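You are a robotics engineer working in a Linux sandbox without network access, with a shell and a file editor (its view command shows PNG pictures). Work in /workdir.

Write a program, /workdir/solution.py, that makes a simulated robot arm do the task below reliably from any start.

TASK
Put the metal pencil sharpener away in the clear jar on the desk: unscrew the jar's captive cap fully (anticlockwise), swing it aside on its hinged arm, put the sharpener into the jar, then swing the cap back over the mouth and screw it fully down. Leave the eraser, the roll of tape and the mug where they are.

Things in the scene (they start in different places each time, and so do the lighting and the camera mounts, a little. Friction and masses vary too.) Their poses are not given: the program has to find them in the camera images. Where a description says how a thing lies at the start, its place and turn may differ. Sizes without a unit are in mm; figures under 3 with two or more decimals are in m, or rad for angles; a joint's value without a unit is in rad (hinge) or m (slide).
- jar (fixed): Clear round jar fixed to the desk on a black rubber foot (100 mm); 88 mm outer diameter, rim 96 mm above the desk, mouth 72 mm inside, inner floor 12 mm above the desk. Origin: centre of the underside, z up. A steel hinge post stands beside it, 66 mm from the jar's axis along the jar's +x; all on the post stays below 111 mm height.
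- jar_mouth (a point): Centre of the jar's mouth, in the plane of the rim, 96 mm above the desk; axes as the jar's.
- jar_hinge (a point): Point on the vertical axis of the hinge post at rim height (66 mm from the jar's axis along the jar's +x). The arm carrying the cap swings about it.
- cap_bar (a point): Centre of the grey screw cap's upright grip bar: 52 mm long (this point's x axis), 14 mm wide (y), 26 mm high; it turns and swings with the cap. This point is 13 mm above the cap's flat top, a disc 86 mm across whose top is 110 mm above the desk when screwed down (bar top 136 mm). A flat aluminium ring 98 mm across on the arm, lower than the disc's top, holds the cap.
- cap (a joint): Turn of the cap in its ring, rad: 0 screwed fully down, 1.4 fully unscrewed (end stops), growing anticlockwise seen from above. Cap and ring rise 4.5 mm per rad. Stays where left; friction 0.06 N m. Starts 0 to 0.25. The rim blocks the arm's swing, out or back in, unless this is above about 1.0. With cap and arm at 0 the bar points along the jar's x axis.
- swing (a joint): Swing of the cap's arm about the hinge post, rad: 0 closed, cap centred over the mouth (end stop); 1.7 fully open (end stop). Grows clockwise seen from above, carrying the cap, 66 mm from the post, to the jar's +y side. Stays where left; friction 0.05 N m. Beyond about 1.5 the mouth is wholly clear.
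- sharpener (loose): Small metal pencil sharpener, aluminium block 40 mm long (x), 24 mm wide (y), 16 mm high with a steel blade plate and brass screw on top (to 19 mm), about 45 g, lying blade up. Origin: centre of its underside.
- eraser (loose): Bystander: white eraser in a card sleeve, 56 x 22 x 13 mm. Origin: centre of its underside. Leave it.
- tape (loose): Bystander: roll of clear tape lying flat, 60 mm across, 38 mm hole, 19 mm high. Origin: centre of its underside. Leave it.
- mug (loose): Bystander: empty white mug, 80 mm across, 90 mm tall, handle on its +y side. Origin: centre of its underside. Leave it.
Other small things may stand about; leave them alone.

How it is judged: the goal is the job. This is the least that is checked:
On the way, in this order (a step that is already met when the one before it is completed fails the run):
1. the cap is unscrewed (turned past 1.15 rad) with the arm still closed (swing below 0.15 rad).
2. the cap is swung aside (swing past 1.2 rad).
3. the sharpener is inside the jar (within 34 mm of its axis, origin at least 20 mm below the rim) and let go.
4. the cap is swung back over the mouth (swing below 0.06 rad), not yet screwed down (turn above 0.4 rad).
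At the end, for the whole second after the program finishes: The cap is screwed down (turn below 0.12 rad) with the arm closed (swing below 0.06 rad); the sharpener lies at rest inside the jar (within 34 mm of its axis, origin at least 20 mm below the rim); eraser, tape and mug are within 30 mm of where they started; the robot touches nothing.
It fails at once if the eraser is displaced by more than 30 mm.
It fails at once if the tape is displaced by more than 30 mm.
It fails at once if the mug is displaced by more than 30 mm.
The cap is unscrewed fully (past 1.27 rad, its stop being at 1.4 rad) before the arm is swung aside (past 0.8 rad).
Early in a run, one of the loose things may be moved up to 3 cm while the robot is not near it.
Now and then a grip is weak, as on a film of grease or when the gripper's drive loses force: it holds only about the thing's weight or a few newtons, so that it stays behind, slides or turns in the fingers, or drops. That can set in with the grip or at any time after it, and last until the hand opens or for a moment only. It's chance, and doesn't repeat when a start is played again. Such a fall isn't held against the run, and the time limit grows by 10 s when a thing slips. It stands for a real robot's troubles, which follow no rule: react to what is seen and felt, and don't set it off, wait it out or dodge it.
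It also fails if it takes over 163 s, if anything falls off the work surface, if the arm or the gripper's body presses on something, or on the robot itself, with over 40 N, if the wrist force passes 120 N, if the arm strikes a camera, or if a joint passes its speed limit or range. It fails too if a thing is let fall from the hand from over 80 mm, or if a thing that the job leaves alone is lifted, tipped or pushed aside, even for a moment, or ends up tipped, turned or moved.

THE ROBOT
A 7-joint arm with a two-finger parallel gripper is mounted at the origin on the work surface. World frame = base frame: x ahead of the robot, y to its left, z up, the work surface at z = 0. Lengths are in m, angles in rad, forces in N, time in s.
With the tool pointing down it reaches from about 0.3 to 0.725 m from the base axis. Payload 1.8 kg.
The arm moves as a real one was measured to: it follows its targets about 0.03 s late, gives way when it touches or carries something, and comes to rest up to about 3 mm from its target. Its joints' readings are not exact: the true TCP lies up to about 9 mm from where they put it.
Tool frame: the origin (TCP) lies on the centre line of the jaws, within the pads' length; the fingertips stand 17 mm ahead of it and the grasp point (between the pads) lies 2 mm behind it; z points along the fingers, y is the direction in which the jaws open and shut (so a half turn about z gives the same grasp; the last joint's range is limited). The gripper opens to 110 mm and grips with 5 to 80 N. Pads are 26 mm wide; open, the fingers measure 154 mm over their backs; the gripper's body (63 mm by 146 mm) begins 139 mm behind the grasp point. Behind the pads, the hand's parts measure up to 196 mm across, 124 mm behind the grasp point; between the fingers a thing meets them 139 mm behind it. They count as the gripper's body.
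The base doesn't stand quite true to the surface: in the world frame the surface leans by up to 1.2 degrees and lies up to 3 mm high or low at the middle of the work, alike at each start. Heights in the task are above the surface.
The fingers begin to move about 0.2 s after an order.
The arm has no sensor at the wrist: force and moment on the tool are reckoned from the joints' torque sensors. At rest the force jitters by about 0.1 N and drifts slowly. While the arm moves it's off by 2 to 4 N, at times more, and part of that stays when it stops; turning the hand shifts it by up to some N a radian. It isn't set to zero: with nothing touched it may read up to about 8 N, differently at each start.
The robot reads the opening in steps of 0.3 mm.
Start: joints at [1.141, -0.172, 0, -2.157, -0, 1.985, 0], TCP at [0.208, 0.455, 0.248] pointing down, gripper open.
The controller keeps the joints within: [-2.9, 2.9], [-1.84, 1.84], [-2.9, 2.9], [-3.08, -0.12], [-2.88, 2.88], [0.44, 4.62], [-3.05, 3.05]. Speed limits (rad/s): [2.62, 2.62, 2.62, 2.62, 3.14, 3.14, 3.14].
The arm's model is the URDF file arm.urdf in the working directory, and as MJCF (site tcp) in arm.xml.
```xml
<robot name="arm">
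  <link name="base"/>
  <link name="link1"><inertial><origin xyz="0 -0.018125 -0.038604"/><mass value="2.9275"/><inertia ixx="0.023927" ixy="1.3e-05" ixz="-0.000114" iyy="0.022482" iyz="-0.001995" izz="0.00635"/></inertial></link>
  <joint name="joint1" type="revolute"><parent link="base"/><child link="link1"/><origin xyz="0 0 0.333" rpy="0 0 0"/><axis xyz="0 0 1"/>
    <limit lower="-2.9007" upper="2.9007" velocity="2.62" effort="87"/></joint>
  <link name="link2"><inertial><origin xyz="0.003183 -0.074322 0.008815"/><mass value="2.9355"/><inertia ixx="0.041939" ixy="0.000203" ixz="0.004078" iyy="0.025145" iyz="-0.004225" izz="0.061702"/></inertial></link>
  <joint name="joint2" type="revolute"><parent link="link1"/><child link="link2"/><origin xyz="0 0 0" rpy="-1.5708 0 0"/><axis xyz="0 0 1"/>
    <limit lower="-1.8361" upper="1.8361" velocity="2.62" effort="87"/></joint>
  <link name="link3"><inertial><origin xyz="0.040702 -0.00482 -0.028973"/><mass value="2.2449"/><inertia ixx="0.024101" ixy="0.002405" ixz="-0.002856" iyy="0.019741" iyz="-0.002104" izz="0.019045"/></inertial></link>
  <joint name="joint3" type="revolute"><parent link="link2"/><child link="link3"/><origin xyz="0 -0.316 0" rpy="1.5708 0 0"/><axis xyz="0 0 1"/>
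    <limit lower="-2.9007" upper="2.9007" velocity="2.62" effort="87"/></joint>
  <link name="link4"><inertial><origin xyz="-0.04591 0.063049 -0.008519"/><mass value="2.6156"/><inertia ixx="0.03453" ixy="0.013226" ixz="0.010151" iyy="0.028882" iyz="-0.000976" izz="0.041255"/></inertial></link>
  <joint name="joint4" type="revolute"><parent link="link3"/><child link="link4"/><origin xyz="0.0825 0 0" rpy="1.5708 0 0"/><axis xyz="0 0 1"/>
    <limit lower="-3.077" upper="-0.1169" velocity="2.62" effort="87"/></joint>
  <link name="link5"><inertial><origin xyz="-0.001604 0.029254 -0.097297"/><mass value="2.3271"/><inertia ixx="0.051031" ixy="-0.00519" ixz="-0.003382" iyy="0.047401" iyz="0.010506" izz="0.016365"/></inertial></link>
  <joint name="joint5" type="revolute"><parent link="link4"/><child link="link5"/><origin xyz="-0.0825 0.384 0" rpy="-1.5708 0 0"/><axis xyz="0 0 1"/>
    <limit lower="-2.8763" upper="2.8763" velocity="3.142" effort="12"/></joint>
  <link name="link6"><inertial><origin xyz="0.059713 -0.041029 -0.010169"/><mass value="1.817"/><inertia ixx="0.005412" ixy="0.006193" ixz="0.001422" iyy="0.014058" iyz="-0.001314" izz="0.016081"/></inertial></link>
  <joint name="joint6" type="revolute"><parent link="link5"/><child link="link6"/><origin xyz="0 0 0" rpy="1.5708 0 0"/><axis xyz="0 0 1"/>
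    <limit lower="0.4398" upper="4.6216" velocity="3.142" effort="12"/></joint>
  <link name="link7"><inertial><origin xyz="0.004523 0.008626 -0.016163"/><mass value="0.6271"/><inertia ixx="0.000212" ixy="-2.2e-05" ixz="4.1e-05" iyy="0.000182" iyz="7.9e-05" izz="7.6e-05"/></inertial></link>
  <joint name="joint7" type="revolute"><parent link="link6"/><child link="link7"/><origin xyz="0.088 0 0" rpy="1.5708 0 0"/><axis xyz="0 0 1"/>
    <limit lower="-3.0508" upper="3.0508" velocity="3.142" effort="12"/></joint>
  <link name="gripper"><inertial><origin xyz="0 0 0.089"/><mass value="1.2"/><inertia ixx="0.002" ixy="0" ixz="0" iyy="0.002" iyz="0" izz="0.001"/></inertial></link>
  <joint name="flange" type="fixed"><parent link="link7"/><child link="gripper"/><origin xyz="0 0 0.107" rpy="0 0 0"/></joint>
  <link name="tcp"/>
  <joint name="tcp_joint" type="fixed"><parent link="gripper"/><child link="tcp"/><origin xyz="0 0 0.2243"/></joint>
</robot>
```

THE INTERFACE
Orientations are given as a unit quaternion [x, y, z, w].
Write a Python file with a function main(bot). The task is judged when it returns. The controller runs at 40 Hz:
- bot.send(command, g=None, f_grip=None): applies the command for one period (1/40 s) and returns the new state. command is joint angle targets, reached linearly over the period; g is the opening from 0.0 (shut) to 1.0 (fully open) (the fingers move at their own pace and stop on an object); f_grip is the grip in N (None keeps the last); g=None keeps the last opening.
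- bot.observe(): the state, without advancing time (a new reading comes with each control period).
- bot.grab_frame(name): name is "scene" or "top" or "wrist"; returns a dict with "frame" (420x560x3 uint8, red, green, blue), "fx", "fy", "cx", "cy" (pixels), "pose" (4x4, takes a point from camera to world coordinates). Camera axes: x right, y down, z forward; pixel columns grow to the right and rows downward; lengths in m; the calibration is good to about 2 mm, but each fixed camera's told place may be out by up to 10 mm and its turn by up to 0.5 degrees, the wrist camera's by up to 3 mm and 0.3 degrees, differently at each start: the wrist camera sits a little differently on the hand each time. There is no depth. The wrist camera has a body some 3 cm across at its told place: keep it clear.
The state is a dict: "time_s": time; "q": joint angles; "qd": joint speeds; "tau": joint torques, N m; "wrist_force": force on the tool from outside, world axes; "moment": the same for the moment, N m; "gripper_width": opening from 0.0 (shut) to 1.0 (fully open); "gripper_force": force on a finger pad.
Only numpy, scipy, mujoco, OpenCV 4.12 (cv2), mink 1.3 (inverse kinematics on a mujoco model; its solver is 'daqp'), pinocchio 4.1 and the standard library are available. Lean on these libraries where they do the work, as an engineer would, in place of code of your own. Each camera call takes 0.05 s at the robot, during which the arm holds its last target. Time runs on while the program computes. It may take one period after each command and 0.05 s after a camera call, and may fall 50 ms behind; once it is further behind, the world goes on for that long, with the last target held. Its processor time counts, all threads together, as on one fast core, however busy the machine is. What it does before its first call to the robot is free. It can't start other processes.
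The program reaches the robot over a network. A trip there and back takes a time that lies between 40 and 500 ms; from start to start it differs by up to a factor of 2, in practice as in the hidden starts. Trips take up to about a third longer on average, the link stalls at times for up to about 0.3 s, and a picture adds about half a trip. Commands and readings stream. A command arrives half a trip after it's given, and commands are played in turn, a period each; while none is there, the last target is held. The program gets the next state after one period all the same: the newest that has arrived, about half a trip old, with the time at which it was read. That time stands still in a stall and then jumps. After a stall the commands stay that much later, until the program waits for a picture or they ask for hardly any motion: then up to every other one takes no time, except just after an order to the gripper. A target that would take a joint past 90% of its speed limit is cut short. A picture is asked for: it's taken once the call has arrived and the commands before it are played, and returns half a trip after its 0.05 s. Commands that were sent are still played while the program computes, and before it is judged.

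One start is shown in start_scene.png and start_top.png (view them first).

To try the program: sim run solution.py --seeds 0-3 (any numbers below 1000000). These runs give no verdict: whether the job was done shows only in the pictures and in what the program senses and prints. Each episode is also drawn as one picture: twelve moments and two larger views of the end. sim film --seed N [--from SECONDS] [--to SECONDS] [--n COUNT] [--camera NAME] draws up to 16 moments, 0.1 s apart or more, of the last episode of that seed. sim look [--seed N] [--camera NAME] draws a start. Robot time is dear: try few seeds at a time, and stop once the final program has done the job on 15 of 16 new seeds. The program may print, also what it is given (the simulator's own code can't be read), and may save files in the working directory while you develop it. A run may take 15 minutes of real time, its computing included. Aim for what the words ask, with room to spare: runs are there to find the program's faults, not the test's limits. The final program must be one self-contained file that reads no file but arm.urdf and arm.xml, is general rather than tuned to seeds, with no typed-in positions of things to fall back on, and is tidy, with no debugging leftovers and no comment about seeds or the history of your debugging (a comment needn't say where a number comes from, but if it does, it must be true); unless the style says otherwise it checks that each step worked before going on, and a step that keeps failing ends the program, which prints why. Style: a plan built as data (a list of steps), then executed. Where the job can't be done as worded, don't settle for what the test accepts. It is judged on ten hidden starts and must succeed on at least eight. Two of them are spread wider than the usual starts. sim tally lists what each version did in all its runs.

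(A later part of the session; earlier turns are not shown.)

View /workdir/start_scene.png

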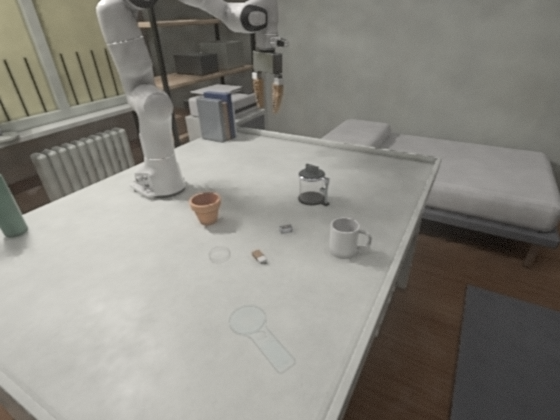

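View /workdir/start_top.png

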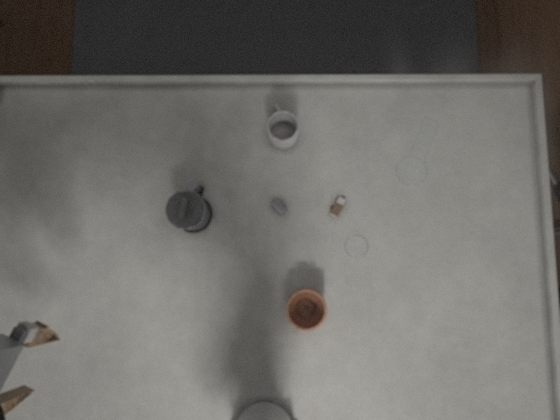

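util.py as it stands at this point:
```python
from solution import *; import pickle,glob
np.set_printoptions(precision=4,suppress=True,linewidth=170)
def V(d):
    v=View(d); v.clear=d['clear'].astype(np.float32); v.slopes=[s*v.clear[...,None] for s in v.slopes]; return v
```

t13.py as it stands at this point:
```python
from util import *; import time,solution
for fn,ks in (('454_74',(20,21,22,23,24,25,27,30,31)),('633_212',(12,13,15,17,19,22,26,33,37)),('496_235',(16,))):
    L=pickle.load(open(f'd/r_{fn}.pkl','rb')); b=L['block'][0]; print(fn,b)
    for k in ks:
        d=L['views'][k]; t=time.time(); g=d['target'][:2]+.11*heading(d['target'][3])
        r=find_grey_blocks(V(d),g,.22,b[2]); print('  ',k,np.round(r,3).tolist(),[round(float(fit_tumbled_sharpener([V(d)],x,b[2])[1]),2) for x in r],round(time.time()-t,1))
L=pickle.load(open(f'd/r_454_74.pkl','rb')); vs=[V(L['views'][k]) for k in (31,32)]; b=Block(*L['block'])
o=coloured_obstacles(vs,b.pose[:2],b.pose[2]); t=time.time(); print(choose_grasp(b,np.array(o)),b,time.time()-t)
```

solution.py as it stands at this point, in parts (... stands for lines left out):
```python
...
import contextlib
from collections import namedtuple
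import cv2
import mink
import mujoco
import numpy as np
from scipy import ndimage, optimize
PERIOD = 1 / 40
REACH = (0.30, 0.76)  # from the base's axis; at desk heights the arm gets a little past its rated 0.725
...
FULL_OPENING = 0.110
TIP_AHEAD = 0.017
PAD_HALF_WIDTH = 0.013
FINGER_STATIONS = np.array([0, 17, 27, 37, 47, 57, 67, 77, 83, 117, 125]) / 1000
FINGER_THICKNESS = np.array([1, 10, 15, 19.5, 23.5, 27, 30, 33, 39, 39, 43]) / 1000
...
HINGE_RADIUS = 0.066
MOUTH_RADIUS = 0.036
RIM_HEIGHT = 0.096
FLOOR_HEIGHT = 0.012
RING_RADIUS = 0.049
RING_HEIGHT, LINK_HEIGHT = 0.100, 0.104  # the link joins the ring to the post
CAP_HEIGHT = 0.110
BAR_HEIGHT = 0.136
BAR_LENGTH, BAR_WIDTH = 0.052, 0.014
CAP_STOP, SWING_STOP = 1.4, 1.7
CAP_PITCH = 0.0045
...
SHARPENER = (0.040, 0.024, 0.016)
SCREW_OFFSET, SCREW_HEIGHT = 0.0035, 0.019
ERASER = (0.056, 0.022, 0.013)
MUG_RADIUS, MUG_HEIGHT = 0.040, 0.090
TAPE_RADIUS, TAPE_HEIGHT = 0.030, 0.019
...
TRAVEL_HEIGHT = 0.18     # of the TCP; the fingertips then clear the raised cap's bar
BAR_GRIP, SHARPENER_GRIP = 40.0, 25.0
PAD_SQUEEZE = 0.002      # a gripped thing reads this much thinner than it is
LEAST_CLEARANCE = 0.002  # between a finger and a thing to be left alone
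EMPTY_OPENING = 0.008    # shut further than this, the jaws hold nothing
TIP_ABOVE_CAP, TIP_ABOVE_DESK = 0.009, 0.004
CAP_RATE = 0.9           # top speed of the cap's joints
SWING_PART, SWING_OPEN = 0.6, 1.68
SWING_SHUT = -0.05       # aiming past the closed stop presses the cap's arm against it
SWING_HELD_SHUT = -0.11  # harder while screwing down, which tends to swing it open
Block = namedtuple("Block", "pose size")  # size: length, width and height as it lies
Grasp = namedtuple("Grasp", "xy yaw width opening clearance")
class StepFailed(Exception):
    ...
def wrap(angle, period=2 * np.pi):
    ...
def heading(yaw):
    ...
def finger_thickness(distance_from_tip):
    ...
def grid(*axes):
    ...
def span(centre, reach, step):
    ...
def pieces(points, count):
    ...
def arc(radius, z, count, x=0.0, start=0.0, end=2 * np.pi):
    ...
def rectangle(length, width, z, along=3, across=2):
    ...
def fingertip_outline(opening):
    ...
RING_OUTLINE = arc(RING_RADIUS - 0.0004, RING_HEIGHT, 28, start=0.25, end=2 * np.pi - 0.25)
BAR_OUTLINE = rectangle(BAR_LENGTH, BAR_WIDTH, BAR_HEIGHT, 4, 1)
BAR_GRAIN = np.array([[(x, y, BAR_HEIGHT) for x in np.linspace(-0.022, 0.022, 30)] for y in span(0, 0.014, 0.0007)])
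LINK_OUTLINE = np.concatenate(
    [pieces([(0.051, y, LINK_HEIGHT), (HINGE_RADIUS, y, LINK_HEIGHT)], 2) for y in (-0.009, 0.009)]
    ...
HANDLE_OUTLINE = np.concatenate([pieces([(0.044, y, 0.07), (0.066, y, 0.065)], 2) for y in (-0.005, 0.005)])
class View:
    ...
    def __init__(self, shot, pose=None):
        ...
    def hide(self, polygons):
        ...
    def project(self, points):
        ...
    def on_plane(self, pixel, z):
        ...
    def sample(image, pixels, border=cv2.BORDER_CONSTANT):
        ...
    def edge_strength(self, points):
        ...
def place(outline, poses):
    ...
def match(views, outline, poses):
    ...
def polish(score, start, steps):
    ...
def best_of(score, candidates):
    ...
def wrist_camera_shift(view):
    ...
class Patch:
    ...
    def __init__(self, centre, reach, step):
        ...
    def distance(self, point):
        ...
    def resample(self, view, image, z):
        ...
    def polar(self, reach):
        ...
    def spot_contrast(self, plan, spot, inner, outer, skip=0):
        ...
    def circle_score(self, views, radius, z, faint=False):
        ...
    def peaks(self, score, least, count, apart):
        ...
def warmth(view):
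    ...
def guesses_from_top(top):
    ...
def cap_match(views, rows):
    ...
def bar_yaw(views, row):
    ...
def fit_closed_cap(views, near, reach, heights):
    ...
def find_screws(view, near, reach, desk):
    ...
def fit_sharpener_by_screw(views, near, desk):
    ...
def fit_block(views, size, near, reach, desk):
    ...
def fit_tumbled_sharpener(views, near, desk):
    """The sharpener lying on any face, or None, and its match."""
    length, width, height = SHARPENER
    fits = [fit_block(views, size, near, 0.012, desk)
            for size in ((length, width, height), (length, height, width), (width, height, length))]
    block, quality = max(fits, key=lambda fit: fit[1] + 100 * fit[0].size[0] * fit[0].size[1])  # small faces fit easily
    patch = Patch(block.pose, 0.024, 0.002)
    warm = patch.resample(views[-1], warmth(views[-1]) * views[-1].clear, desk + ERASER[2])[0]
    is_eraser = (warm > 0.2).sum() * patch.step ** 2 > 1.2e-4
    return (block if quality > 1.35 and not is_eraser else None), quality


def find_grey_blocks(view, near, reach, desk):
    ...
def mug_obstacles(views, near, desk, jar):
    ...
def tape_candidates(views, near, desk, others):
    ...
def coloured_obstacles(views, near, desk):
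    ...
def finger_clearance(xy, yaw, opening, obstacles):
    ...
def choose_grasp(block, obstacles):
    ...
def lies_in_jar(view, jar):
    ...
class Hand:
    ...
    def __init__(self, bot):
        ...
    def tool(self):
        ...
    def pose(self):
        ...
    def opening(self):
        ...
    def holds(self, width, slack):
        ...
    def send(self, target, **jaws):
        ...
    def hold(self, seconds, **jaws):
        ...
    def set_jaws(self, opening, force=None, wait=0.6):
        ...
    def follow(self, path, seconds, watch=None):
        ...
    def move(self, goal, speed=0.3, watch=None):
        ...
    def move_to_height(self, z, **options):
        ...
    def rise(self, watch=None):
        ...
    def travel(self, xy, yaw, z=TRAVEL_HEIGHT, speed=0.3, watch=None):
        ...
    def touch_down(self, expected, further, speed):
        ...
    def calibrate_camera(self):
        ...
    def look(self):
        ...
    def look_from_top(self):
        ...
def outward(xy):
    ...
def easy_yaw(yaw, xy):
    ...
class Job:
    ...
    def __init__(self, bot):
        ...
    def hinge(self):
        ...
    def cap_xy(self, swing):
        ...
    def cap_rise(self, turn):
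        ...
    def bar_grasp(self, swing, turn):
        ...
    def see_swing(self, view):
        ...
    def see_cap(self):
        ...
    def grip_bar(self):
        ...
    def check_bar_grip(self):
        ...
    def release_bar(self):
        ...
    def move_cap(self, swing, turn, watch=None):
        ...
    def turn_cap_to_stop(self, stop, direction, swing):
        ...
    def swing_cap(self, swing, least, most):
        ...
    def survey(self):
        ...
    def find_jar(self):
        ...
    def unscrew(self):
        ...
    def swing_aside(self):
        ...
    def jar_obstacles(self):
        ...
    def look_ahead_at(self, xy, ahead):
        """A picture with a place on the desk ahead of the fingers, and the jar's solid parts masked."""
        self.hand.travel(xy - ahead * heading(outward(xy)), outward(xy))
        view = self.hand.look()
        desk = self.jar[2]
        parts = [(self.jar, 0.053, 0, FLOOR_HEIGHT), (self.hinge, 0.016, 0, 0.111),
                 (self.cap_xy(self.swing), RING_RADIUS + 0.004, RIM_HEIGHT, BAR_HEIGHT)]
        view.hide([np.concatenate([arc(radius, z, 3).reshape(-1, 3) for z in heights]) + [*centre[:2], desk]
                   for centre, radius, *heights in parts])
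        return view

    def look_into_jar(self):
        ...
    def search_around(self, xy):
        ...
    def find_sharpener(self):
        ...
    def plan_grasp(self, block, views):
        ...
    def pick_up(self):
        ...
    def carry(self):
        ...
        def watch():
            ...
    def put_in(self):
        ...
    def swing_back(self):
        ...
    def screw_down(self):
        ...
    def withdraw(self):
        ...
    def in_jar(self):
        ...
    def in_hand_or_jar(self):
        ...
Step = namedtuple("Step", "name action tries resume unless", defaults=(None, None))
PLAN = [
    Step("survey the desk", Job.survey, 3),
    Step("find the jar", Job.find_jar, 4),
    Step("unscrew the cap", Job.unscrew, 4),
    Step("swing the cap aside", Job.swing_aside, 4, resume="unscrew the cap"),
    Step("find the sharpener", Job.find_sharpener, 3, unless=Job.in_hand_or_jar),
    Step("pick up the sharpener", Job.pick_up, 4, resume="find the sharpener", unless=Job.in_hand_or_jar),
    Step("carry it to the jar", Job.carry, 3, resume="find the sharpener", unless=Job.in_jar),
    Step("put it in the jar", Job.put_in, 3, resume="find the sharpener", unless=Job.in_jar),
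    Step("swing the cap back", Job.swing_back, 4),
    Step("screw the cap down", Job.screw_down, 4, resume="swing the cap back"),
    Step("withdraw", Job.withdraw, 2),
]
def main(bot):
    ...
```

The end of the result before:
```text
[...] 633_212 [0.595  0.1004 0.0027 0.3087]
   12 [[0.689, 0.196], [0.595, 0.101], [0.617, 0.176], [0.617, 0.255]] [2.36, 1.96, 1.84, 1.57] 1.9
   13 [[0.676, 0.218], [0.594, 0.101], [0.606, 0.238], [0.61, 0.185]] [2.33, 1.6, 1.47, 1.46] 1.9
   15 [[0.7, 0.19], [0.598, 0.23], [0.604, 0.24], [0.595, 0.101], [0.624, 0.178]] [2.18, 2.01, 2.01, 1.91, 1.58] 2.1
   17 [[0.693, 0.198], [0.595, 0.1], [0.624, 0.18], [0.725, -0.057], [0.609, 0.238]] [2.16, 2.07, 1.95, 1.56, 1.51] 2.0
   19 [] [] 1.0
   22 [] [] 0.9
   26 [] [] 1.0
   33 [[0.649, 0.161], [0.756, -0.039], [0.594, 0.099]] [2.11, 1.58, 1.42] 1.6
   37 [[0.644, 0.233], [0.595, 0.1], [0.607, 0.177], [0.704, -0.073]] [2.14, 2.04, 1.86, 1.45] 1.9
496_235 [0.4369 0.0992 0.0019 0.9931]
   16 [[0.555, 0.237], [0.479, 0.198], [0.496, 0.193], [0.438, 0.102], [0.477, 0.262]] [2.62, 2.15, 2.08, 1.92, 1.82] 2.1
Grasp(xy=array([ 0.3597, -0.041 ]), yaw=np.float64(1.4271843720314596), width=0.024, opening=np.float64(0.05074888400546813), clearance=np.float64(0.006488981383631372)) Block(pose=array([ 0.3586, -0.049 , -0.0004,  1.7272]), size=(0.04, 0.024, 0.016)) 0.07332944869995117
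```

```bash
cd /workdir; python - <<'E'
exec(open('ed.py').read())
rep("""        parts = [(self.jar, 0.053, 0, FLOOR_HEIGHT), (self.hinge, 0.016, 0, 0.111),
""","""        parts = [(self.jar, 0.053, 0, FLOOR_HEIGHT), (self.jar, 0.047, 0, RIM_HEIGHT), (self.hinge, 0.016, 0, 0.111),
""")
rep("and the jar's solid parts masked","and the jar masked")
save()
E
cat > t13.py <<'E'
from util import *; import time,solution
class H:
    def travel(s,*a): pass
for fn,ks in (('454_74',(20,21,22,23,24,25,27,30,31)),('633_212',(12,13,15,17,19,22,26,33,37)),('496_235',(16,))):
    L=pickle.load(open(f'd/r_{fn}.pkl','rb')); b=L['block'][0]; print(fn,b)
    job=Job.__new__(Job); job.jar=L['jar']; job.swing=1.63; job.hand=H()
    for k in ks:
        d=L['views'][k]; t=time.time(); g=d['target'][:2]+.11*heading(d['target'][3]); job.hand.look=lambda:V(d); v=job.look_ahead_at(g,0)
        r=find_grey_blocks(v,g,.22,b[2]); o=[]
        for x in r:
            B,q=fit_tumbled_sharpener([v],x,b[2])
            if B: o.append((x.round(3).tolist(),B.size[2],round(float(q),2),np.sort(v.edge_strength(place(rectangle(*B.size),B.pose))[0])[:3].mean().round(2)))
        print('  ',k,o,round(time.time()-t,1))
E
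python t13.py
```

```text
454_74 [ 0.3586 -0.049  -0.0004  1.7272]
   20 [([0.359, -0.047], 0.016, 1.71, np.float32(0.8))] 0.9
   21 [] 0.7
   22 [] 0.9
   23 [([0.359, -0.045], 0.016, 1.74, np.float32(1.2))] 1.1
   24 [([0.368, -0.034], 0.04, 1.61, np.float32(0.48))] 1.4
   25 [] 0.9
   27 [] 0.5
   30 [] 1.4
   31 [([0.358, -0.047], 0.016, 1.88, np.float32(1.21))] 1.5
633_212 [0.595  0.1004 0.0027 0.3087]
   12 [([0.595, 0.101], 0.016, 1.96, np.float32(1.47))] 0.7
   13 [([0.594, 0.101], 0.016, 1.6, np.float32(0.0))] 1.0
   15 [([0.595, 0.101], 0.016, 1.91, np.float32(1.51))] 0.5
   17 [([0.595, 0.1], 0.016, 2.07, np.float32(1.74)), ([0.725, -0.057], 0.016, 1.56, np.float32(0.8))] 1.4
   19 [] 1.2
   22 [] 1.2
   26 [] 1.2
   33 [([0.756, -0.039], 0.016, 1.58, np.float32(0.69)), ([0.594, 0.099], 0.016, 1.42, np.float32(0.23))] 1.7
   37 [([0.595, 0.1], 0.016, 2.04, np.float32(1.84)), ([0.704, -0.073], 0.04, 1.45, np.float32(0.57))] 1.6
496_235 [0.4369 0.0992 0.0019 0.9931]
   16 [([0.438, 0.102], 0.016, 1.92, np.float32(1.22))] 0.7
```

```bash
cd /workdir; sed -i 's/quality > 1.35 and not/quality > 1.5 and not/' solution.py; sed -n 1,135p solution.py; echo ......; sed -n '/^class Hand/,$p' solution.py | head -420; awk 'length>120{print FILENAME": "FNR": "length}' solution.py; python -m pyflakes solution.py
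```

```text
"""Put the pencil sharpener away in the screw-cap jar.

The job is the list PLAN at the end of this file. Each step acts, then checks
its result; a failed step is tried again, and one that keeps failing ends the
program with the reason printed.

Things are found by fitting their known edges to the pictures. A pose is
(x, y, z, yaw) in the base frame; the hand always points down.
"""
import contextlib
from collections import namedtuple

import cv2
import mink
import mujoco
import numpy as np
from scipy import ndimage, optimize

PERIOD = 1 / 40
REACH = (0.30, 0.76)  # from the base's axis; at desk heights the arm gets a little past its rated 0.725

# Hand. A finger is a wedge: its thickness against the distance from its tip.
FULL_OPENING = 0.110
TIP_AHEAD = 0.017
PAD_HALF_WIDTH = 0.013
FINGER_STATIONS = np.array([0, 17, 27, 37, 47, 57, 67, 77, 83, 117, 125]) / 1000
FINGER_THICKNESS = np.array([1, 10, 15, 19.5, 23.5, 27, 30, 33, 39, 39, 43]) / 1000

# Jar. Heights are above the desk, with the cap screwed down.
HINGE_RADIUS = 0.066
MOUTH_RADIUS = 0.036
RIM_HEIGHT = 0.096
FLOOR_HEIGHT = 0.012
RING_RADIUS = 0.049
RING_HEIGHT, LINK_HEIGHT = 0.100, 0.104  # the link joins the ring to the post
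CAP_HEIGHT = 0.110
BAR_HEIGHT = 0.136
BAR_LENGTH, BAR_WIDTH = 0.052, 0.014
CAP_STOP, SWING_STOP = 1.4, 1.7
CAP_PITCH = 0.0045

# Loose things.
SHARPENER = (0.040, 0.024, 0.016)
SCREW_OFFSET, SCREW_HEIGHT = 0.0035, 0.019
ERASER = (0.056, 0.022, 0.013)
MUG_RADIUS, MUG_HEIGHT = 0.040, 0.090
TAPE_RADIUS, TAPE_HEIGHT = 0.030, 0.019

# How the job is done.
TRAVEL_HEIGHT = 0.18     # of the TCP; the fingertips then clear the raised cap's bar
BAR_GRIP, SHARPENER_GRIP = 40.0, 25.0
PAD_SQUEEZE = 0.002      # a gripped thing reads this much thinner than it is
LEAST_CLEARANCE = 0.002  # between a finger and a thing to be left alone
EMPTY_OPENING = 0.008    # shut further than this, the jaws hold nothing
TIP_ABOVE_CAP, TIP_ABOVE_DESK = 0.009, 0.004
CAP_RATE = 0.9           # top speed of the cap's joints
SWING_PART, SWING_OPEN = 0.6, 1.68
SWING_SHUT = -0.05       # aiming past the closed stop presses the cap's arm against it
SWING_HELD_SHUT = -0.11  # harder while screwing down, which tends to swing it open

Block = namedtuple("Block", "pose size")  # size: length, width and height as it lies
Grasp = namedtuple("Grasp", "xy yaw width opening clearance")


class StepFailed(Exception):
    """A step did not have the result it should."""


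def wrap(angle, period=2 * np.pi):
    return (angle + period / 2) % period - period / 2


def heading(yaw):
    return np.array([np.cos(yaw), np.sin(yaw)])


def finger_thickness(distance_from_tip):
    return np.interp(distance_from_tip, FINGER_STATIONS, FINGER_THICKNESS)


def grid(*axes):
    """All combinations of the given values, one combination to a row."""
    return np.stack(np.meshgrid(*axes, indexing="ij"), -1).reshape(-1, len(axes))


def span(centre, reach, step):
    count = round(reach / step)
    return centre + step * np.arange(-count, count + 1)


# ---------------------------------------------------------------- edge models
# An outline is an array (pieces, points, xyz) of short pieces of a thing's edges.

def pieces(points, count):
    """Resample a polyline into `count` pieces of six points."""
    points = np.asarray(points, float)
    along = np.r_[0, np.cumsum(np.linalg.norm(np.diff(points, axis=0), axis=1))]
    at = (np.arange(6 * count) + 0.5) / (6 * count) * along[-1]
    return np.stack([np.interp(at, along, c) for c in points.T], -1).reshape(count, 6, 3)


def arc(radius, z, count, x=0.0, start=0.0, end=2 * np.pi):
    a = np.linspace(start, end, 90)
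    return pieces(np.c_[x + radius * np.cos(a), radius * np.sin(a), np.full_like(a, z)], count)


def rectangle(length, width, z, along=3, across=2):
    c = [(sx * length / 2, sy * width / 2, z) for sx, sy in ((-1, -1), (1, -1), (1, 1), (-1, 1))]
    return np.concatenate([pieces([c[i], c[(i + 1) % 4]], across if i % 2 else along) for i in range(4)])


def fingertip_outline(opening):
    """Silhouette of the fingers' ends from the wrist camera, in the tool frame."""
    parts = []
    for side in (-1, 1):
        y, x = side * opening / 2, PAD_HALF_WIDTH
        back = [(x, y + side * t, TIP_AHEAD - d) for d, t in zip(FINGER_STATIONS[:5], FINGER_THICKNESS)]
        parts += [pieces([(x, y, TIP_AHEAD), (-x, y, TIP_AHEAD)], 3),
                  pieces([(-x, y, TIP_AHEAD), (-x, y, TIP_AHEAD - 0.045)], 3), pieces(back, 3)]
    return np.concatenate(parts)


RING_OUTLINE = arc(RING_RADIUS - 0.0004, RING_HEIGHT, 28, start=0.25, end=2 * np.pi - 0.25)
BAR_OUTLINE = rectangle(BAR_LENGTH, BAR_WIDTH, BAR_HEIGHT, 4, 1)
BAR_GRAIN = np.array([[(x, y, BAR_HEIGHT) for x in np.linspace(-0.022, 0.022, 30)] for y in span(0, 0.014, 0.0007)])
LINK_OUTLINE = np.concatenate(
    [pieces([(0.051, y, LINK_HEIGHT), (HINGE_RADIUS, y, LINK_HEIGHT)], 2) for y in (-0.009, 0.009)]
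    + [arc(0.0095, LINK_HEIGHT, 3, HINGE_RADIUS, -np.pi / 2, np.pi / 2)])
HANDLE_OUTLINE = np.concatenate([pieces([(0.044, y, 0.07), (0.066, y, 0.065)], 2) for y in (-0.005, 0.005)])


class View:
    """One picture with its camera."""

    def __init__(self, shot, pose=None):
......
class Hand:
    """Moves the downward-pointing hand and takes its pictures.

    Readings lag the commands by a network trip, so results are judged only
    after look(), which waits until all the commands have been played.
    """

    def __init__(self, bot):
        self.bot = bot
        self.model = mujoco.MjModel.from_xml_path("arm.xml")
        self.commanded, self.measured = mink.Configuration(self.model), mink.Configuration(self.model)
        self.state = bot.observe()
        self.commanded.update(np.array(self.state["q"]))
        self.reach_task = mink.FrameTask("tcp", "site", position_cost=1.0, orientation_cost=0.5)
        self.elbow_task = mink.PostureTask(self.model, cost=[0, 0, 0.02, 0, 0, 0, 0])
        self.elbow_task.set_target(np.array(self.state["q"]))
        self.target = self.pose()
        self.free_force = np.array(self.state["wrist_force"])
        self.told_mount = self.mount = None

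    def tool(self):
        self.measured.update(np.array(self.state["q"]))
        return self.measured.get_transform_frame_to_world("tcp", "site").as_matrix()

    def pose(self):
        tool = self.tool()
        return np.r_[tool[:3, 3], np.arctan2(tool[1, 0], tool[0, 0])]

    @property
    def opening(self):
        return self.state["gripper_width"] * FULL_OPENING

    def holds(self, width, slack):
        return abs(self.opening + PAD_SQUEEZE - width) < slack

    def send(self, target, **jaws):
        c, s = heading(target[3])
        goal = np.array([[c, s, 0, target[0]], [s, -c, 0, target[1]], [0, 0, -1, target[2]], [0, 0, 0, 1]])
        self.reach_task.set_target(mink.SE3.from_matrix(goal))
        for _ in range(2):
            velocity = mink.solve_ik(self.commanded, [self.reach_task, self.elbow_task], 1.0, "daqp", 1e-6)
            self.commanded.integrate_inplace(velocity, 1.0)
        self.target = np.array(target, float)
        self.state = self.bot.send(self.commanded.q, **jaws)

    def hold(self, seconds, **jaws):
        for _ in range(round(seconds / PERIOD)):
            self.send(self.target, **jaws)

    def set_jaws(self, opening, force=None, wait=0.6):
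        self.hold(max(wait, PERIOD), g=opening / FULL_OPENING, f_grip=force)

    def follow(self, path, seconds, watch=None):
        """Run smoothly along path(0..1), giving up if the hand is pressed hard."""
        count = round(max(seconds, 0.4) / PERIOD)
        load = lambda: np.linalg.norm(self.state["wrist_force"] - self.free_force)
        limit = max(30, load() + 15)
        for u in np.arange(1, count + 1) / count:
            self.send(path(u * u * (3 - 2 * u)))
            if watch:
                watch()
            if load() > limit:
                pressed, relief = self.target, np.r_[self.pose()[:3] - self.target[:3], 0]
                for share in np.linspace(0, 1, 16):
                    self.send(pressed + share * relief)
                raise StepFailed("the hand met something in its way")

    def move(self, goal, speed=0.3, watch=None):
        """Move in a straight line; `speed` is the top speed."""
        start, change = self.target, np.asarray(goal) - self.target
        seconds = 1.5 * max(np.linalg.norm(change[:3]) / speed, abs(change[3]) / 1.5)
        self.follow(lambda u: start + u * change, seconds, watch)

    def move_to_height(self, z, **options):
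        self.move([*self.target[:2], z, self.target[3]], **options)

    def rise(self, watch=None):
        if self.target[2] < TRAVEL_HEIGHT - 0.001:
            self.move_to_height(TRAVEL_HEIGHT, speed=0.2, watch=watch)

    def travel(self, xy, yaw, z=TRAVEL_HEIGHT, speed=0.3, watch=None):
        """Go up to the travelling height, then across to a place (kept within reach)."""
        self.rise(watch)
        radius = np.linalg.norm(xy)
        self.move([*(xy * np.clip(radius, *REACH) / radius), z, yaw], speed, watch)

    def touch_down(self, expected, further, speed):
        """Lower the yielding arm to just past where contact is expected; the TCP's height at contact, or None."""
        for depth in np.arange(0.005, further + 0.006, 0.005):
            self.move_to_height(expected - depth, speed=speed)
            self.look()
            z = self.pose()[2]
            if z - self.target[2] > 0.002:
                return z
        return None

    def calibrate_camera(self):
        shot = self.bot.grab_frame("wrist")
        self.told_mount = np.linalg.inv(self.tool()) @ shot["pose"]
        shift, quality = wrist_camera_shift(View(shot, self.told_mount))
        if quality < 1.2:
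            raise StepFailed("the fingertips don't show in the wrist picture")
        self.mount = self.told_mount.copy()
        self.mount[:3, 3] += shift

    def look(self):
        """Come to rest and take a wrist picture, with the hand's own parts masked."""
        for _ in range(3):
            self.hold(0.45)
            shot = self.bot.grab_frame("wrist")
            self.hold(PERIOD)
            tool = shot["pose"] @ np.linalg.inv(self.told_mount)
            if np.linalg.norm(tool[:3, 3] - self.tool()[:3, 3]) < 0.0008:
                break
        view = View(shot, tool @ self.mount)
        half = self.opening / 2
        parts = [grid([-0.025, 0.025], [-0.1, 0.1], [-0.141, -0.16])]
        for side in (-1, 1):
            parts.append(np.concatenate([
                grid([-0.015, 0.015], side * np.array([half - 0.002, half + t + 0.004]), [TIP_AHEAD + 0.002 - d])
                for d, t in zip(FINGER_STATIONS, FINGER_THICKNESS)]))
            parts.append(grid([-0.018, 0.018], side * np.array([half - 0.002, half + 0.05]), [-0.095, -0.141]))
        view.hide([part @ tool[:3, :3].T + tool[:3, 3] for part in parts])
        return view

    def look_from_top(self):
        """The top camera's picture, with the arm masked."""
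        view = View(self.bot.grab_frame("top"))
        tcp = self.tool()[:3, 3]
        joints = np.vstack([self.measured.data.xpos, tcp])
        box = grid(*[[-0.07, 0.07]] * 3)
        view.hide([np.vstack([a + box, b + box]) for a, b in zip(joints, joints[1:])])
        return view


def outward(xy):
    return np.arctan2(xy[1], xy[0])


def easy_yaw(yaw, xy):
    """The half turn of a grasp that keeps the last joint nearest the middle of its range."""
    return outward(xy) + wrap(yaw - outward(xy), np.pi)


# ---------------------------------------------------------------- the job

class Job:
    """What is known of the scene, and the steps of the plan."""

    def __init__(self, bot):
        self.hand = Hand(bot)
        self.jar_guesses, self.sharpener_guesses = [], []
        self.jar = None                 # pose of the jar
        self.closed_yaw = None          # hand's yaw on the bar with the cap and its arm at 0
        self.swing = self.turn = 0.0    # the cap's two joints
        self.bar_xy = None              # where the bar was just seen, if it has not been touched since
        self.holding_bar = False
        self.grasp = self.block = None
        self.may_have_tumbled = False   # if so, the sharpener is looked for without its screw as well
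        self.picked = self.stowed = False

    # The cap

    @property
    def hinge(self):
        return self.jar[:2] + HINGE_RADIUS * heading(self.jar[3])

    def cap_xy(self, swing):
        return self.hinge - HINGE_RADIUS * heading(self.jar[3] - swing).T

    def cap_rise(self, turn):
        return self.jar[2] + CAP_PITCH * np.clip(turn, 0, CAP_STOP)

    def bar_grasp(self, swing, turn):
        z = self.cap_rise(turn) + CAP_HEIGHT + TIP_ABOVE_CAP + TIP_AHEAD
        return np.r_[self.cap_xy(swing), z, self.closed_yaw + turn - max(swing, 0)]

    def see_swing(self, view):
        """The arm's swing from a picture; the hand may be on the bar."""
        swings = np.arange(-0.1, SWING_STOP + 0.1, 0.005)
        poses = np.c_[self.cap_xy(swings), np.full_like(swings, self.cap_rise(self.turn)), self.jar[3] - swings]
        return swings[np.argmax(2 * match([view], RING_OUTLINE, poses) + match([view], LINK_OUTLINE, poses))]

    def see_cap(self):
        """Let go of the bar and measure the cap's swing and turn from above."""
        self.release_bar()
        self.swing = max(self.swing, 0)
        for _ in range(2):
            above = self.cap_xy(self.swing)
            self.hand.travel(above, self.bar_grasp(self.swing, self.turn)[3])
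            self.hand.set_jaws(FULL_OPENING, wait=0.3)
            view = self.hand.look()
            self.swing = self.see_swing(view)
            if np.linalg.norm(self.cap_xy(self.swing) - above) < 0.025:
                break
        link_yaw, score = self.jar[3] - self.swing, lambda rows: cap_match([view], rows)
        start = best_of(lambda rows: match([view], RING_OUTLINE, rows), grid(
            *(span(c, 0.004, 0.001) for c in self.cap_xy(self.swing)), [self.cap_rise(self.turn)], [link_yaw]))
        rows = np.array([[*start[:2], self.cap_rise(t), link_yaw, link_yaw + t] for t in np.arange(-0.1, 1.5, 0.02)])
        row, quality = polish(score, best_of(score, rows), [0.001, 0.001, 0, 0.01, 0.02])
        if quality < 1:
            raise StepFailed("the cap doesn't show in the wrist picture")
        self.bar_xy, self.turn = row[:2], bar_yaw([view], row) - link_yaw

    def grip_bar(self):
        if self.holding_bar:
            return
        if self.bar_xy is None:
            self.see_cap()
        hand, grasp = self.hand, self.bar_grasp(self.swing, self.turn)
        grasp[:2], self.bar_xy = self.bar_xy, None
        hand.set_jaws(0.044, wait=0)
        hand.travel(grasp[:2], grasp[3])
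        hand.move(grasp, speed=0.08)
        hand.set_jaws(0, BAR_GRIP, wait=0.4)
        self.holding_bar = True
        hand.look()
        self.check_bar_grip()

    def check_bar_grip(self):
        """A bar that lags the hand's turn prises the jaws apart; one that is lost lets them shut."""
        if not self.hand.holds(BAR_WIDTH, 0.0025):
            raise StepFailed(f"the bar is not square in the jaws (opening {self.hand.opening * 1000:.1f} mm)")

    def release_bar(self):
        if self.holding_bar:
            self.hand.set_jaws(0.044)
            self.holding_bar = False
        self.hand.rise()

    def move_cap(self, swing, turn, watch=None):
        """With the bar in hand, take the cap's joints to new values."""
        start, change = np.array([self.swing, self.turn]), np.array([swing - self.swing, turn - self.turn])
        offset = self.hand.target - self.bar_grasp(*start)
        self.hand.follow(lambda u: self.bar_grasp(*(start + u * change)) + (1 - u) * offset,
                         1.5 * np.abs(change).max() / CAP_RATE, watch)
        self.swing, self.turn = swing, turn

    def turn_cap_to_stop(self, stop, direction, swing):
        """Turn until the end stop is felt in the last joint, then ease off.

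        That joint's torque reading drifts with its angle, so it is compared with the reading just short of the stop.
        """
        hand, trace = self.hand, []
        note = lambda: trace.append((hand.state["q"][6], hand.state["tau"][6]))
        free = None
        for beyond in (0.1, 0.15, 0.2):
            self.move_cap(swing, stop + direction * beyond, watch=note)
            hand.look()
            self.check_bar_grip()
            if free is None:
                before = [torque for angle, torque in trace if 0.14 < abs(angle - hand.state["q"][6]) < 0.4]
                free = np.median(before) if before else trace[0][1]
            if direction * (free - hand.state["tau"][6]) > 0.25:
                self.move_cap(swing, self.turn - direction * 0.08)
                return
        raise StepFailed("the cap's end stop was not felt")

    def swing_cap(self, swing, least, most):
        """Swing the arm and see that it came along."""
        self.move_cap(swing, self.turn)
        seen = self.see_swing(self.hand.look())
        self.check_bar_grip()
        if not least < seen < most:
            self.swing = seen
            raise StepFailed(f"the cap's arm is at {seen:.2f} rad, not {max(swing, 0):.2f}")

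    # The steps

    def survey(self):
        self.hand.calibrate_camera()
        self.jar_guesses, self.sharpener_guesses = guesses_from_top(self.hand.look_from_top())
        if not self.jar_guesses:
            raise StepFailed("nothing like the jar shows in the top picture")

    def find_jar(self):
        hand, guess = self.hand, self.jar_guesses[0]
        self.jar_guesses = self.jar_guesses[1:] + [guess]
        hand.travel(guess - 0.08 * heading(outward(guess)), outward(guess), z=0.21, speed=0.35)
        views = [hand.look()]
        row, quality = fit_closed_cap(views, guess, 0.03, [0.003])
        if quality > 1:
            closed_yaw = easy_yaw(row[3] + 0.55, row) - 0.55  # 0.55: the middle of the yaws the hand goes through
            hand.travel(row[:2], closed_yaw + row[4] - row[3])
            views.append(hand.look())
            row, quality = fit_closed_cap(views, row, 0.006, span(0, 0.016, 0.004))
        if quality < 1.2:
            raise StepFailed("the jar's cap doesn't show in the wrist pictures")
        self.turn = row[4] - row[3]
        self.jar = row[:4] - [0, 0, CAP_PITCH * self.turn, 0]
        self.closed_yaw = easy_yaw(row[3] + 0.55, row) - 0.55
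        self.bar_xy = row[:2]
        self.sharpener_guesses = [xy for xy in self.sharpener_guesses if np.linalg.norm(xy - row[:2]) > 0.075]

    def unscrew(self):
        self.grip_bar()
        self.turn_cap_to_stop(CAP_STOP, 1, self.swing)

    def swing_aside(self):
        if self.swing < SWING_PART - 0.2:
            self.swing_cap(SWING_PART, SWING_PART - 0.22, SWING_PART + 0.15)
        self.move_cap(SWING_OPEN, self.turn)
        self.see_cap()
        if self.swing < 1.53:
            raise StepFailed(f"the cap swung only to {self.swing:.2f} rad")

    def jar_obstacles(self):
        cap = self.cap_xy(self.swing)
        return [[*self.jar[:2], 0.046, RIM_HEIGHT], [*self.hinge, 0.013, 0.111],
                [*cap, RING_RADIUS, 0.117], [*cap, BAR_LENGTH / 2, 0.143]]

    def look_ahead_at(self, xy, ahead):
        """A picture with a place on the desk ahead of the fingers, and the jar masked."""
        self.hand.travel(xy - ahead * heading(outward(xy)), outward(xy))
        view = self.hand.look()
        desk = self.jar[2]
        parts = [(self.jar, 0.053, 0, FLOOR_HEIGHT), (self.jar, 0.047, 0, RIM_HEIGHT), (self.hinge, 0.016, 0, 0.111),
                 (self.cap_xy(self.swing), RING_RADIUS + 0.004, RIM_HEIGHT, BAR_HEIGHT)]
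        view.hide([np.concatenate([arc(radius, z, 3).reshape(-1, 3) for z in heights]) + [*centre[:2], desk]
                   for centre, radius, *heights in parts])
        return view

    def look_into_jar(self):
        yaw = self.hand.target[3]
        self.hand.travel(self.jar[:2] - 0.06 * heading(yaw), yaw)
        self.stowed = lies_in_jar(self.hand.look(), self.jar)

    def search_around(self, xy):
        """The sharpener has fallen here, and may have bounced some way."""
        self.picked = False
        self.sharpener_guesses = [xy + r * heading(outward(xy)) for r in (0, -0.13, 0.13)] + self.sharpener_guesses

    def find_sharpener(self):
        if not self.sharpener_guesses:
            raise StepFailed("nothing like the sharpener shows in the top picture")
        desk = self.jar[2] if self.block is None else self.block.pose[2]
        self.hand.rise()
        self.hand.set_jaws(FULL_OPENING, wait=0)
        if self.may_have_tumbled and np.linalg.norm(self.sharpener_guesses[0] - self.jar[:2]) < 0.1:
            self.look_into_jar()
            if self.stowed:
                return
        for guess in self.sharpener_guesses[:5]:
            first = self.look_ahead_at(guess, 0.11)
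            spots = [xyz[:2] for xyz in find_screws(first, guess, 0.16, desk)]
            if self.may_have_tumbled and not spots:
                spots = find_grey_blocks(first, guess, 0.22, desk)
            for spot in [xy for xy in spots if np.linalg.norm(xy - self.jar[:2]) > 0.05][:3]:
                views = [first if np.linalg.norm(spot - guess) < 0.04 else self.look_ahead_at(spot, 0.11),
                         self.look_ahead_at(spot, 0.01)]
                block = fit_sharpener_by_screw(views, spot, desk)
                if block is None and self.may_have_tumbled:
                    block, _ = fit_tumbled_sharpener(views, spot, desk)
                if block is not None:
                    return self.plan_grasp(block, views)
        self.may_have_tumbled = True
        raise StepFailed("the sharpener is nowhere to be seen")

    def plan_grasp(self, block, views):
        xy, desk = block.pose[:2], block.pose[2]
        self.sharpener_guesses.insert(0, xy)
        others = self.jar_obstacles() + mug_obstacles(views, xy, desk, self.jar) + coloured_obstacles(views, xy, desk)
        tapes = tape_candidates(views, xy, desk, np.array(others + [[*xy, block.size[1] / 2, 0]]))
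        self.block, self.grasp = block, choose_grasp(block, np.array(others + [tape for tape, _ in tapes]))
        if self.grasp.clearance < LEAST_CLEARANCE:  # the weakest circles are mostly not the tape
            self.grasp = choose_grasp(block, np.array(others + [tape for tape, score in tapes if score > 0.55]))
        if self.grasp.clearance < LEAST_CLEARANCE:
            raise StepFailed("there is no room for the fingers beside the sharpener")

    def pick_up(self):
        hand, grasp = self.hand, self.grasp
        hand.set_jaws(grasp.opening, wait=0)
        hand.travel(grasp.xy, easy_yaw(grasp.yaw, grasp.xy))
        hand.hold(0.3)
        expected = self.block.pose[2] + TIP_AHEAD
        hand.move_to_height(expected + 0.02, speed=0.18)
        contact = hand.touch_down(expected, 0.012, speed=0.04)
        self.may_have_tumbled = True
        if contact is None or contact > expected + 0.011:
            raise StepFailed("the fingertips did not come down on the desk")
        grip_height = contact + TIP_ABOVE_DESK + 0.001  # the arm sags by about a millimetre
        hand.move_to_height(grip_height, speed=0.05)
        hand.set_jaws(0, SHARPENER_GRIP, wait=0.7)
        hand.move_to_height(grip_height + 0.025, speed=0.08)
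        hand.look()
        opening = hand.opening
        if not hand.holds(grasp.width, 0.006):
            if opening > EMPTY_OPENING:
                hand.move_to_height(grip_height, speed=0.05)
            hand.set_jaws(max(grasp.opening, opening + 0.006))
            raise StepFailed(f"the sharpener is not rightly in the jaws (opening {opening * 1000:.1f} mm)")
        self.picked = True

    def carry(self):
        hand = self.hand

        def watch():
            if hand.opening < EMPTY_OPENING:
                self.search_around(hand.pose()[:2])
                raise StepFailed("the sharpener slipped out of the jaws")

        yaw = np.clip(hand.target[3], outward(self.jar) - 1.8, outward(self.jar) + 1.8)
        hand.travel(self.jar[:2], yaw, speed=0.22, watch=watch)
        hand.look()
        watch()

    def put_in(self):
        """The wedge-shaped fingers fit only part of the way in: find how far, and let go just above that."""
        hand = self.hand
        room = np.sqrt(MOUTH_RADIUS ** 2 - PAD_HALF_WIDTH ** 2) - hand.opening / 2
        at_rim = self.jar[2] + RIM_HEIGHT + TIP_AHEAD
        expected = at_rim - np.interp(room, FINGER_THICKNESS, FINGER_STATIONS)
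        hand.move_to_height(at_rim + 0.01, speed=0.15)
        contact = hand.touch_down(expected, 0.01, speed=0.04)
        if contact is not None:
            hand.move_to_height(contact + 0.006, speed=0.05)
        hand.set_jaws(hand.opening + 0.007, wait=0.8)
        self.search_around(self.jar[:2])
        hand.move_to_height(at_rim, speed=0.08)
        self.look_into_jar()
solution.py: 293: 160
solution.py: 358: 124
```

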